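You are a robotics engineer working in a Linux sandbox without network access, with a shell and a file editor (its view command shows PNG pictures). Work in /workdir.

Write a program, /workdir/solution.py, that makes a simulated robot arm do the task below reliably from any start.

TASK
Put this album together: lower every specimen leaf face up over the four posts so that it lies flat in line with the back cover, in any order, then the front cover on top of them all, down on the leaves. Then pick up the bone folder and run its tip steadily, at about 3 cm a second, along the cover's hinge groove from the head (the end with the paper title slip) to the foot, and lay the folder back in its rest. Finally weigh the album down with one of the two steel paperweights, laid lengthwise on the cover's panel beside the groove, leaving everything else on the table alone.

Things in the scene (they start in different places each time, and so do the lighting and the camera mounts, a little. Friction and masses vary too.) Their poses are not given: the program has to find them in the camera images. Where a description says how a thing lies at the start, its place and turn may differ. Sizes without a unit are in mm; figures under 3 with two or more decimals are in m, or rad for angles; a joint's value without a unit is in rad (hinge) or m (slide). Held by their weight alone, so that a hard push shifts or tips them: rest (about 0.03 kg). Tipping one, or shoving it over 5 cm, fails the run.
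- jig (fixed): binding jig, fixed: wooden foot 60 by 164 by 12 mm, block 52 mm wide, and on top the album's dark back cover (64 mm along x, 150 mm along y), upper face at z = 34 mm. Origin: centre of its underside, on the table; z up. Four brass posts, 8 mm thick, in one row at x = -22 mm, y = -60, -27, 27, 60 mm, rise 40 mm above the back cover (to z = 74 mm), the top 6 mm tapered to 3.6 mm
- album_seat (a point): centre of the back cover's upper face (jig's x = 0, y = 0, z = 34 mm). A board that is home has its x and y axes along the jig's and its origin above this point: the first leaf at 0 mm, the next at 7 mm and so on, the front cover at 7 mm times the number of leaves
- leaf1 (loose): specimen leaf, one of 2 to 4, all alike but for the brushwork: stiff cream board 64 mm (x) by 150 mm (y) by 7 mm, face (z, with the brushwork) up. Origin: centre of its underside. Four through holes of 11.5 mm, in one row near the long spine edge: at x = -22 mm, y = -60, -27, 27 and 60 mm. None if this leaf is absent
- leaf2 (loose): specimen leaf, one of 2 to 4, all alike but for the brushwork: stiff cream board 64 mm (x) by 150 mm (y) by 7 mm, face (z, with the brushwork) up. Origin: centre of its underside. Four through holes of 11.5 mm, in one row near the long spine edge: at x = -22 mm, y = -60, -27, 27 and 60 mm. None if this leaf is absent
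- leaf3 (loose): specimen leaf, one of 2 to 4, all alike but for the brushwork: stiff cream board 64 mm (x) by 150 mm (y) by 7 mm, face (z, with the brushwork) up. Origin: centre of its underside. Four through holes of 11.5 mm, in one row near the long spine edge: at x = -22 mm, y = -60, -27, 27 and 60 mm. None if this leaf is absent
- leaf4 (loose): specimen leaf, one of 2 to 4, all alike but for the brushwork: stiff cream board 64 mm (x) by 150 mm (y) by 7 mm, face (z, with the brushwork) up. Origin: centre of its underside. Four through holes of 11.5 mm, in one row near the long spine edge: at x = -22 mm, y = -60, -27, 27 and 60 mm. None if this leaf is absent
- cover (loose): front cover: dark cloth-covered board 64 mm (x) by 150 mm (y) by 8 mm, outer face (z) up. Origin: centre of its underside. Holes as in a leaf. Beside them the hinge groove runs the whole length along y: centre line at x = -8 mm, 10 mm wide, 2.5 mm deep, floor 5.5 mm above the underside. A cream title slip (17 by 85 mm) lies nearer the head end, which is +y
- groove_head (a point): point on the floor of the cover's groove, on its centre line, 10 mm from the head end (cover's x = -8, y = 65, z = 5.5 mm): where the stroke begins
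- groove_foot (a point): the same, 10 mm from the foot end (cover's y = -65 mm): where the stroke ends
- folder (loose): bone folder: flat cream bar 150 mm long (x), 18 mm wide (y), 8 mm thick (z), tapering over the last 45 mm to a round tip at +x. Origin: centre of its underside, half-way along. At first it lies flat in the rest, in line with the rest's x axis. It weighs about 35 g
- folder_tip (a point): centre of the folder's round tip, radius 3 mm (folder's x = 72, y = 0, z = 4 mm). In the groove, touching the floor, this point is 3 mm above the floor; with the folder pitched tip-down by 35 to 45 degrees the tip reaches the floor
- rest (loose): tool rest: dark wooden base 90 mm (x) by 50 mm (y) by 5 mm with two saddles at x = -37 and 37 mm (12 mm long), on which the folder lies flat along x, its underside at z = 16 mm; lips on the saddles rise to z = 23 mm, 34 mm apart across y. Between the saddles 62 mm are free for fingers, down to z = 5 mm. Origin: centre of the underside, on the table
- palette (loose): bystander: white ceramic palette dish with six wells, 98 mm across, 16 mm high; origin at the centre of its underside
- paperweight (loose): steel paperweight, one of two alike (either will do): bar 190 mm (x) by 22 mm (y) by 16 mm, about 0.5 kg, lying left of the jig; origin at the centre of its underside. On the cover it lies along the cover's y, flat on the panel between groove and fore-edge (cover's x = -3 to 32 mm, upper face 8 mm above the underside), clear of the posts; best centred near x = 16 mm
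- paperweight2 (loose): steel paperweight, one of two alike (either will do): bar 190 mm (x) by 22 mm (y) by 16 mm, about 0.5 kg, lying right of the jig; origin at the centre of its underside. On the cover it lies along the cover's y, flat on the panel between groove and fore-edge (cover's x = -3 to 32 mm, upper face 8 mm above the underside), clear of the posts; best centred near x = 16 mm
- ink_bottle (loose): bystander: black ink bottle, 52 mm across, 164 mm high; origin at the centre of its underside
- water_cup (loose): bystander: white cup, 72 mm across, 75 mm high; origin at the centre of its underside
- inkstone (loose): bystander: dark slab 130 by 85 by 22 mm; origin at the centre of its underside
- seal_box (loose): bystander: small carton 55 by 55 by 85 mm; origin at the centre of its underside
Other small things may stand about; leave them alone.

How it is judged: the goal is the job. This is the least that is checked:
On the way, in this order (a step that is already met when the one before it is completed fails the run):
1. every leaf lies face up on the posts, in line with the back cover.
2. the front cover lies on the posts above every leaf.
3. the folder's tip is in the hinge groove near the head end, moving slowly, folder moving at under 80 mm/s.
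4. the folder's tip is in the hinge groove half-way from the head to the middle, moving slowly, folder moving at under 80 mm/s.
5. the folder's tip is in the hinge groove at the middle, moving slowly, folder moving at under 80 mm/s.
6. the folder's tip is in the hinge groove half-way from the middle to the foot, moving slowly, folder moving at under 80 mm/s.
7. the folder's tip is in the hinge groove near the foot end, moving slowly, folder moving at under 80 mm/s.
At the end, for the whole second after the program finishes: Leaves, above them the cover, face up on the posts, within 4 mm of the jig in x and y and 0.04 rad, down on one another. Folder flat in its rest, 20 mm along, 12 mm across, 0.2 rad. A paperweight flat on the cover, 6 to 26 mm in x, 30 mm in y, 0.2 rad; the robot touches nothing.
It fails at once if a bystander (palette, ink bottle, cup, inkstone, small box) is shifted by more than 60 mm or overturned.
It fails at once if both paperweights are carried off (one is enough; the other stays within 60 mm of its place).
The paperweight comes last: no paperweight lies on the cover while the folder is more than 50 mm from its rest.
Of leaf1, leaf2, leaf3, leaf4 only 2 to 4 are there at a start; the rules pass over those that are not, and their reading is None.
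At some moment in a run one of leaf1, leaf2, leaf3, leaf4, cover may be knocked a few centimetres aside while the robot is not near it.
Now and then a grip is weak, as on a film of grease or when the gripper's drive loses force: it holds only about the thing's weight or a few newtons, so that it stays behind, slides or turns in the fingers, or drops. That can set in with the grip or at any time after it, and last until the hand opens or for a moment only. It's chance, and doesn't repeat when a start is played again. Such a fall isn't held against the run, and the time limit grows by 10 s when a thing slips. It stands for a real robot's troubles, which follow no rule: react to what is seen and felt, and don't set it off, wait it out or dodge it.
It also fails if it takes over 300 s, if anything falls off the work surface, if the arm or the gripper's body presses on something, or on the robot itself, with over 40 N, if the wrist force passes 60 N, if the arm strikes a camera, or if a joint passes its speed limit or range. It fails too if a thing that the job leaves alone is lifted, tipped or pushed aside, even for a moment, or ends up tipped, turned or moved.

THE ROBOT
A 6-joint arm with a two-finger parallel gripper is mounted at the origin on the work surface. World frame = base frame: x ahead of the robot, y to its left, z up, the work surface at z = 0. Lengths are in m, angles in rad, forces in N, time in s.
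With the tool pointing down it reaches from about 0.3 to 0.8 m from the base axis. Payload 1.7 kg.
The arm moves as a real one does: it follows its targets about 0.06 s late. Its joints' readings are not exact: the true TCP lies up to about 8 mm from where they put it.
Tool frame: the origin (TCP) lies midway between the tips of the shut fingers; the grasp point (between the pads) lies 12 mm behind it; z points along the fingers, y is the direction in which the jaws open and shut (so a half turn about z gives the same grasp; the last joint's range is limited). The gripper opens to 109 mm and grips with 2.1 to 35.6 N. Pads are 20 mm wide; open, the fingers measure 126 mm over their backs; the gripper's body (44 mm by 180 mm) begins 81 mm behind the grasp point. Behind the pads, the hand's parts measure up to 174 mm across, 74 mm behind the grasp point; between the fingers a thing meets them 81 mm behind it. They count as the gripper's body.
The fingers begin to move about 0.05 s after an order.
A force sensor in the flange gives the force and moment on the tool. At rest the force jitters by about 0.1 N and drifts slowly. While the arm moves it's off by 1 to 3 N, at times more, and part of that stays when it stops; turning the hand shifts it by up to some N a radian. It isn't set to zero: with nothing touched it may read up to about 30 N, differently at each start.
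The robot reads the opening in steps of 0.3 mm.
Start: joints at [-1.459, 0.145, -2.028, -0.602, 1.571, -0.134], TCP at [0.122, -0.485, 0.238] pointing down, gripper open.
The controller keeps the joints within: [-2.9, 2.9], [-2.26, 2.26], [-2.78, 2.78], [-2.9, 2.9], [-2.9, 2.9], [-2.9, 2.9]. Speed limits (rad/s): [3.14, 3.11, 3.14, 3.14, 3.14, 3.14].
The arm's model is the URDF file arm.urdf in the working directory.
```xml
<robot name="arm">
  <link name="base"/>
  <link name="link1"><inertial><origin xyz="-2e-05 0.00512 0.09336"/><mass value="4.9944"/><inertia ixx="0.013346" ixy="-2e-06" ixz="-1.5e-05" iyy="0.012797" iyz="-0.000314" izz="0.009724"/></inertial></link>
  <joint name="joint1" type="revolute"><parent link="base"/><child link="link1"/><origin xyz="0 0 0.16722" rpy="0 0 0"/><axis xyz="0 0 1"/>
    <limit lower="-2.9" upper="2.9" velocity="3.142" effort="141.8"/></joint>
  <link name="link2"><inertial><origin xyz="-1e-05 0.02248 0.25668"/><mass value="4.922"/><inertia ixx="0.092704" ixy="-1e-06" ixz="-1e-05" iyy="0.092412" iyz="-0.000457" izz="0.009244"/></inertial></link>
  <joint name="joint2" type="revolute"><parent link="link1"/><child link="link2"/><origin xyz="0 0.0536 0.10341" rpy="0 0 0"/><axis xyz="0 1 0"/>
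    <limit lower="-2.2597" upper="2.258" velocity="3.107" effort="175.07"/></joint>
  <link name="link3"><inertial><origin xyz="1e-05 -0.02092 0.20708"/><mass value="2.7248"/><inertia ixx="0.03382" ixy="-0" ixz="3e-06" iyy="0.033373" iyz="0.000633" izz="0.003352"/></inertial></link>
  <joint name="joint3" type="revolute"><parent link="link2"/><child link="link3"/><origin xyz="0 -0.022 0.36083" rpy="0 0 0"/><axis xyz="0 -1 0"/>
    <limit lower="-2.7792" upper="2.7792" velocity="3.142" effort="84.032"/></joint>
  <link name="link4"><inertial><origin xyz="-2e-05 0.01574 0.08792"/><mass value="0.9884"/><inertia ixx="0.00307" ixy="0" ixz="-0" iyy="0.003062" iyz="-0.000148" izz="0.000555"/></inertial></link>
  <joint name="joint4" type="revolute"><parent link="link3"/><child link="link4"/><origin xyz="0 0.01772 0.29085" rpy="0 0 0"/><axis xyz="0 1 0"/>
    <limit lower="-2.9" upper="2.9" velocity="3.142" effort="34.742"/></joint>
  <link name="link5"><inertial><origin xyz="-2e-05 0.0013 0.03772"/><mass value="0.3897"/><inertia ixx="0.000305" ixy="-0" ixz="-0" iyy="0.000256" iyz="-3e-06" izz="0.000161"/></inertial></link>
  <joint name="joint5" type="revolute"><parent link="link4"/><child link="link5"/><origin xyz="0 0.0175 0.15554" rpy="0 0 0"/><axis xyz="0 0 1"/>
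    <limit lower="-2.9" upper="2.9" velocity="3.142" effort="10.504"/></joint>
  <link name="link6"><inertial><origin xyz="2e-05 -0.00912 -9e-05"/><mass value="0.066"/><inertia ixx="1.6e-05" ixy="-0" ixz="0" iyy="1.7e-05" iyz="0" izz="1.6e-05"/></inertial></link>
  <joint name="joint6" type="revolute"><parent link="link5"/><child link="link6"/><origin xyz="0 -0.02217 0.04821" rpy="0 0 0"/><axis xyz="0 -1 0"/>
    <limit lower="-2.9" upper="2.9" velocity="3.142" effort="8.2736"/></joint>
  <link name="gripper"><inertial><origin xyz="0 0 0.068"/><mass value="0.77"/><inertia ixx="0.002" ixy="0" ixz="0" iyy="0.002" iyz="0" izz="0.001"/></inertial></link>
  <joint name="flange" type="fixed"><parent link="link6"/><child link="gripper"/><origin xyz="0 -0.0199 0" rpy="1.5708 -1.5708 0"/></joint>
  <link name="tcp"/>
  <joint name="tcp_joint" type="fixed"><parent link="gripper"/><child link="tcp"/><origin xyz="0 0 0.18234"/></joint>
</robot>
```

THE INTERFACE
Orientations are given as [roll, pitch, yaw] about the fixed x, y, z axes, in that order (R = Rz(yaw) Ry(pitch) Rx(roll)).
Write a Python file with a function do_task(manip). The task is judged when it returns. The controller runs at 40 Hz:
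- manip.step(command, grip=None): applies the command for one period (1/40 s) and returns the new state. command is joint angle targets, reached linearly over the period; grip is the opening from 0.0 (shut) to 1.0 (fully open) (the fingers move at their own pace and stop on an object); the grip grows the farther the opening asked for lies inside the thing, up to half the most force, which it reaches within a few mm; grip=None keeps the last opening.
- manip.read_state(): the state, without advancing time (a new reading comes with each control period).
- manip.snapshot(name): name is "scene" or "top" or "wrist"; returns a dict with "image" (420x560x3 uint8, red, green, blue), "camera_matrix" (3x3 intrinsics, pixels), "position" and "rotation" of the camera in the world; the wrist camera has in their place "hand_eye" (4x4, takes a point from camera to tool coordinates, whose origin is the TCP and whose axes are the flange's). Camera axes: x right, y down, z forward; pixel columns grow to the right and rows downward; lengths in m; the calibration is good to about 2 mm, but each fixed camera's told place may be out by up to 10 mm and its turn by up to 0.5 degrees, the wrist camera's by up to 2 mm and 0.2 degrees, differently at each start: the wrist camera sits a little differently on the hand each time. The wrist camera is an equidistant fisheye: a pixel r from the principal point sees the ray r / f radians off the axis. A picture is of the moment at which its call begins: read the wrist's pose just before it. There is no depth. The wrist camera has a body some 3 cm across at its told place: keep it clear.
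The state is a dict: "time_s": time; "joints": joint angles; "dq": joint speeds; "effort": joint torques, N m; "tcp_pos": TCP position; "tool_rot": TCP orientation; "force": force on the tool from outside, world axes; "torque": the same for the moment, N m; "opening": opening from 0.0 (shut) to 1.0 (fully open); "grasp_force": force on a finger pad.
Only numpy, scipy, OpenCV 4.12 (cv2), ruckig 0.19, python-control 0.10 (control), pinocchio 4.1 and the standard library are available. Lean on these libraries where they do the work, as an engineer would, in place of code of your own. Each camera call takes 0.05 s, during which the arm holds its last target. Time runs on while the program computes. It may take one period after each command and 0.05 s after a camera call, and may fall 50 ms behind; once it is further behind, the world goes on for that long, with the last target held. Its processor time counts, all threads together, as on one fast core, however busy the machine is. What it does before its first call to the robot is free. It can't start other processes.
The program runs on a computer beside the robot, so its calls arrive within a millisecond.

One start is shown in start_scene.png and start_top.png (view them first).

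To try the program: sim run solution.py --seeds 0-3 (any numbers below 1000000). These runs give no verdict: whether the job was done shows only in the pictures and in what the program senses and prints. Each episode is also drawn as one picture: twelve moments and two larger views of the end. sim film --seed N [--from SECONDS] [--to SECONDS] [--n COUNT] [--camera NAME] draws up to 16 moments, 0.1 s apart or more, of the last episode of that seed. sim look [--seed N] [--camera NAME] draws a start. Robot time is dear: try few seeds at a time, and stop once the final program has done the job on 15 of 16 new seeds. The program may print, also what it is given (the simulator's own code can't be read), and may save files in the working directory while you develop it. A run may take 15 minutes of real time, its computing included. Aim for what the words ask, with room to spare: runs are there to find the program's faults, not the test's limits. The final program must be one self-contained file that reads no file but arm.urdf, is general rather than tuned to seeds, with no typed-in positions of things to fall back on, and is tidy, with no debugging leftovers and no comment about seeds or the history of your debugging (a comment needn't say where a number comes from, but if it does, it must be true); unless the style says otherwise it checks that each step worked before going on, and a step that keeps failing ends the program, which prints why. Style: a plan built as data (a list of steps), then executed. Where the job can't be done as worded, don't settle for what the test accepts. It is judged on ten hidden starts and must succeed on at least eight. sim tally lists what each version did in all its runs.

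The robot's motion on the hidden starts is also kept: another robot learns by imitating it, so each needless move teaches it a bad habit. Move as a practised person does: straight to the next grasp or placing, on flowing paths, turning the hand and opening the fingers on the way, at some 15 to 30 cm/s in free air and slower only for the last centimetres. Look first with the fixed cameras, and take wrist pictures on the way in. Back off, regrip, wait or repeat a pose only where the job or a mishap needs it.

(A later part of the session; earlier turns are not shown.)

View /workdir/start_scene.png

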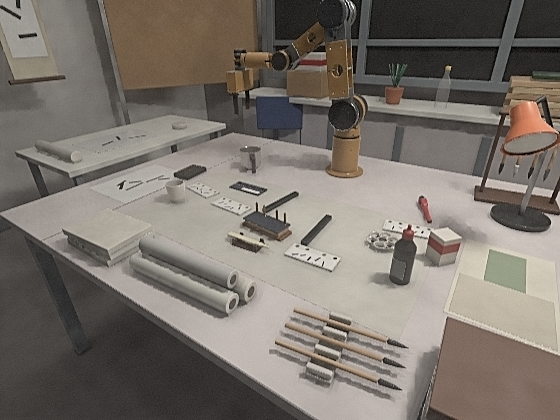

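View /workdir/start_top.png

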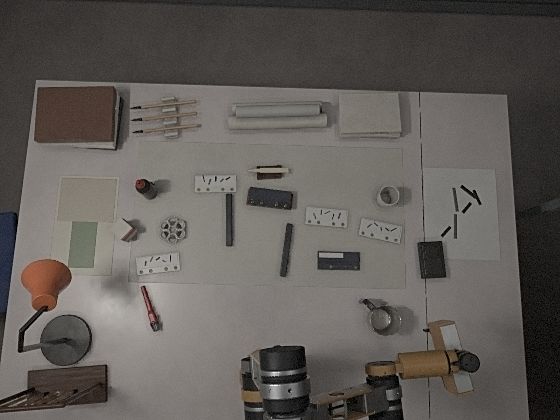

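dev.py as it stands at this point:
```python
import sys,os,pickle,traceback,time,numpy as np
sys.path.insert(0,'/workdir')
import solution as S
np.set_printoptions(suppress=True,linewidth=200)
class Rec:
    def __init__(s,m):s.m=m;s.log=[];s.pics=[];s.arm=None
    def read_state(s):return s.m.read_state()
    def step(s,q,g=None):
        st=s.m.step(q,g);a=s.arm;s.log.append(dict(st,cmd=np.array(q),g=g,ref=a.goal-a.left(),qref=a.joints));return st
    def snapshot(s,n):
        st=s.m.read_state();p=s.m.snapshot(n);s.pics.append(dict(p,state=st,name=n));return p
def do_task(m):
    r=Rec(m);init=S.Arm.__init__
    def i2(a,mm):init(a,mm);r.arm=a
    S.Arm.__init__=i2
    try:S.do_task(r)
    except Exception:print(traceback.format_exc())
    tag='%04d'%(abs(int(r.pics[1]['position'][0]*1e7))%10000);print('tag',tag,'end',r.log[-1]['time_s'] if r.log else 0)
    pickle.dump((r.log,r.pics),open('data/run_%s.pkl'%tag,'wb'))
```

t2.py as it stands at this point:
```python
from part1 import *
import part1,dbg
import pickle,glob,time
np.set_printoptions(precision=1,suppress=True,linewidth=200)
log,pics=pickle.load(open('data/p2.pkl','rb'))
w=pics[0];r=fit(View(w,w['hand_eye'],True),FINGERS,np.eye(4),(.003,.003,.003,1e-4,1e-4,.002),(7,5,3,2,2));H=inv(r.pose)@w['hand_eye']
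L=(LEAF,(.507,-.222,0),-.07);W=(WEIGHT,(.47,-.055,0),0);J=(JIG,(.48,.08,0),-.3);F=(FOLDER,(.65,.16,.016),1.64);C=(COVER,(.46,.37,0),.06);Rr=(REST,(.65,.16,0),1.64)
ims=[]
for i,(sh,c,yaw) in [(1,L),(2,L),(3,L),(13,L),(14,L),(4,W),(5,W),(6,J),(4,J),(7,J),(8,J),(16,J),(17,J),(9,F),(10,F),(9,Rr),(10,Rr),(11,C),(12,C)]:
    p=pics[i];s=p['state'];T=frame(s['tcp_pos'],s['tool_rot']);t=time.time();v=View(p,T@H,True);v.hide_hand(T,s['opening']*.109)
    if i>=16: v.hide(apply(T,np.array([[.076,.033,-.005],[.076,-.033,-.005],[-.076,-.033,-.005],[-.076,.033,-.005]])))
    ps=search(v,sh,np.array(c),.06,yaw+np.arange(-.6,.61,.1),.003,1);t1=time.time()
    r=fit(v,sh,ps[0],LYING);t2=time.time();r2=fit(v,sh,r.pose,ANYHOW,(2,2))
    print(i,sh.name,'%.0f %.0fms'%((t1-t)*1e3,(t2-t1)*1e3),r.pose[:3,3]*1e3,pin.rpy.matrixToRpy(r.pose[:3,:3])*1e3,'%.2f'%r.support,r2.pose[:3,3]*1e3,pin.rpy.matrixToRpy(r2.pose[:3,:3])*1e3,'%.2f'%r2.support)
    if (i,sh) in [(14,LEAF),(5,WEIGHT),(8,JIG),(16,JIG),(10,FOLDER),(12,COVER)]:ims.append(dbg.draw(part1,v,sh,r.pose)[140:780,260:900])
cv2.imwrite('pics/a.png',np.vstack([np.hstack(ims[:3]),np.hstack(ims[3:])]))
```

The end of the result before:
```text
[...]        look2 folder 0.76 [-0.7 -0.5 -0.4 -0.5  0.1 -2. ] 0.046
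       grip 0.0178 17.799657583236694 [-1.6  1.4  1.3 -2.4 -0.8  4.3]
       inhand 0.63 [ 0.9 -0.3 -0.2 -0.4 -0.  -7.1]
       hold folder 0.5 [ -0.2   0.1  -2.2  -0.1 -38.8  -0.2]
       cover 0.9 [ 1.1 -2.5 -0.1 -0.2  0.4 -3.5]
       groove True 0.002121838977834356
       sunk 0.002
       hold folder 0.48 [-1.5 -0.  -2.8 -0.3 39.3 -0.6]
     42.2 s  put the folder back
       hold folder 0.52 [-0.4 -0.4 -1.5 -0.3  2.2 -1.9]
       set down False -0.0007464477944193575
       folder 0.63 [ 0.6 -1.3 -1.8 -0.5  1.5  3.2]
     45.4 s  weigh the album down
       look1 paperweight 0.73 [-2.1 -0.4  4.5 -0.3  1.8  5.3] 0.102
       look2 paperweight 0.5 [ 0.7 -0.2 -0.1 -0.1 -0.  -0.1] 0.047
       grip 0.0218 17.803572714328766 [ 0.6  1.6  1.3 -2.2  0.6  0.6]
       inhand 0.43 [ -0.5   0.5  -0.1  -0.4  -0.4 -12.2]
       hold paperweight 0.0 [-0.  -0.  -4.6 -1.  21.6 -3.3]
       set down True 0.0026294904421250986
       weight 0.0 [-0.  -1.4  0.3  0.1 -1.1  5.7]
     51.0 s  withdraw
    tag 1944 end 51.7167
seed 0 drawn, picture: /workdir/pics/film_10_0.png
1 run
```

View /workdir/pics/film_10_0.png

```bash
cd /workdir; cat > plot.py <<'E'
import pickle,cv2,sys,numpy as np
import matplotlib.pyplot as plt
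log,pics=pickle.load(open('data/run_%s.pkl'%sys.argv[1],'rb'))
t0,t1=float(sys.argv[2]),float(sys.argv[3])
log=[s for s in log if t0<=s['time_s']<=t1];A=lambda k:np.array([s[k] for s in log]);t=A('time_s')
f,a=plt.subplots(6,figsize=(18,14),sharex=True)
a[0].plot(t,A('force')-A('force')[0]);P=A('tcp_pos');a[1].plot(t[1:],np.linalg.norm(np.diff(P,axis=0),axis=1)/np.diff(t));a[1].plot(t,P[:,2])
a[2].plot(t,(P-np.c_[[np.interp(t-.06,t,A('ref')[:,k]) for k in range(3)]].T)*1e3);a[2].set_ylim(-3,3)
a[3].plot(t,(A('joints')-np.c_[[np.interp(t-.06,t,A('qref')[:,k]) for k in range(6)]].T)*1e3);a[3].set_ylim(-6,6);a[3].legend('123456')
a[4].plot(t,A('torque')-A('torque')[0]);a[5].plot(t,A('opening'),t,A('grasp_force')/20)
for x in a:x.grid()
f.tight_layout();f.savefig('pics/c.png')
E
cat > pics.py <<'E'
import pickle,cv2,sys,numpy as np
log,pics=pickle.load(open('data/run_%s.pkl'%sys.argv[1],'rb'))
t0,t1=float(sys.argv[2]),float(sys.argv[3])
ims=[cv2.putText(p['image'][...,::-1].copy(),'%d %.1f'%(i,p['state']['time_s']),(5,410),0,.7,(0,255,0)) for i,p in enumerate(pics) if t0<=p['state']['time_s']<=t1][:12]
n=(len(ims)+2)//3;ims+=[ims[0]*0]*3
cv2.imwrite('pics/a.png',np.vstack([np.hstack(ims[3*r:3*r+3]) for r in range(n)]))
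E
python3 plot.py 1944 8 21; cp pics/c.png pics/d.png; python3 plot.py 1944 34 52; python3 pics.py 1944 35 52
```

View /workdir/pics/d.png

View /workdir/pics/c.png

View /workdir/pics/a.png

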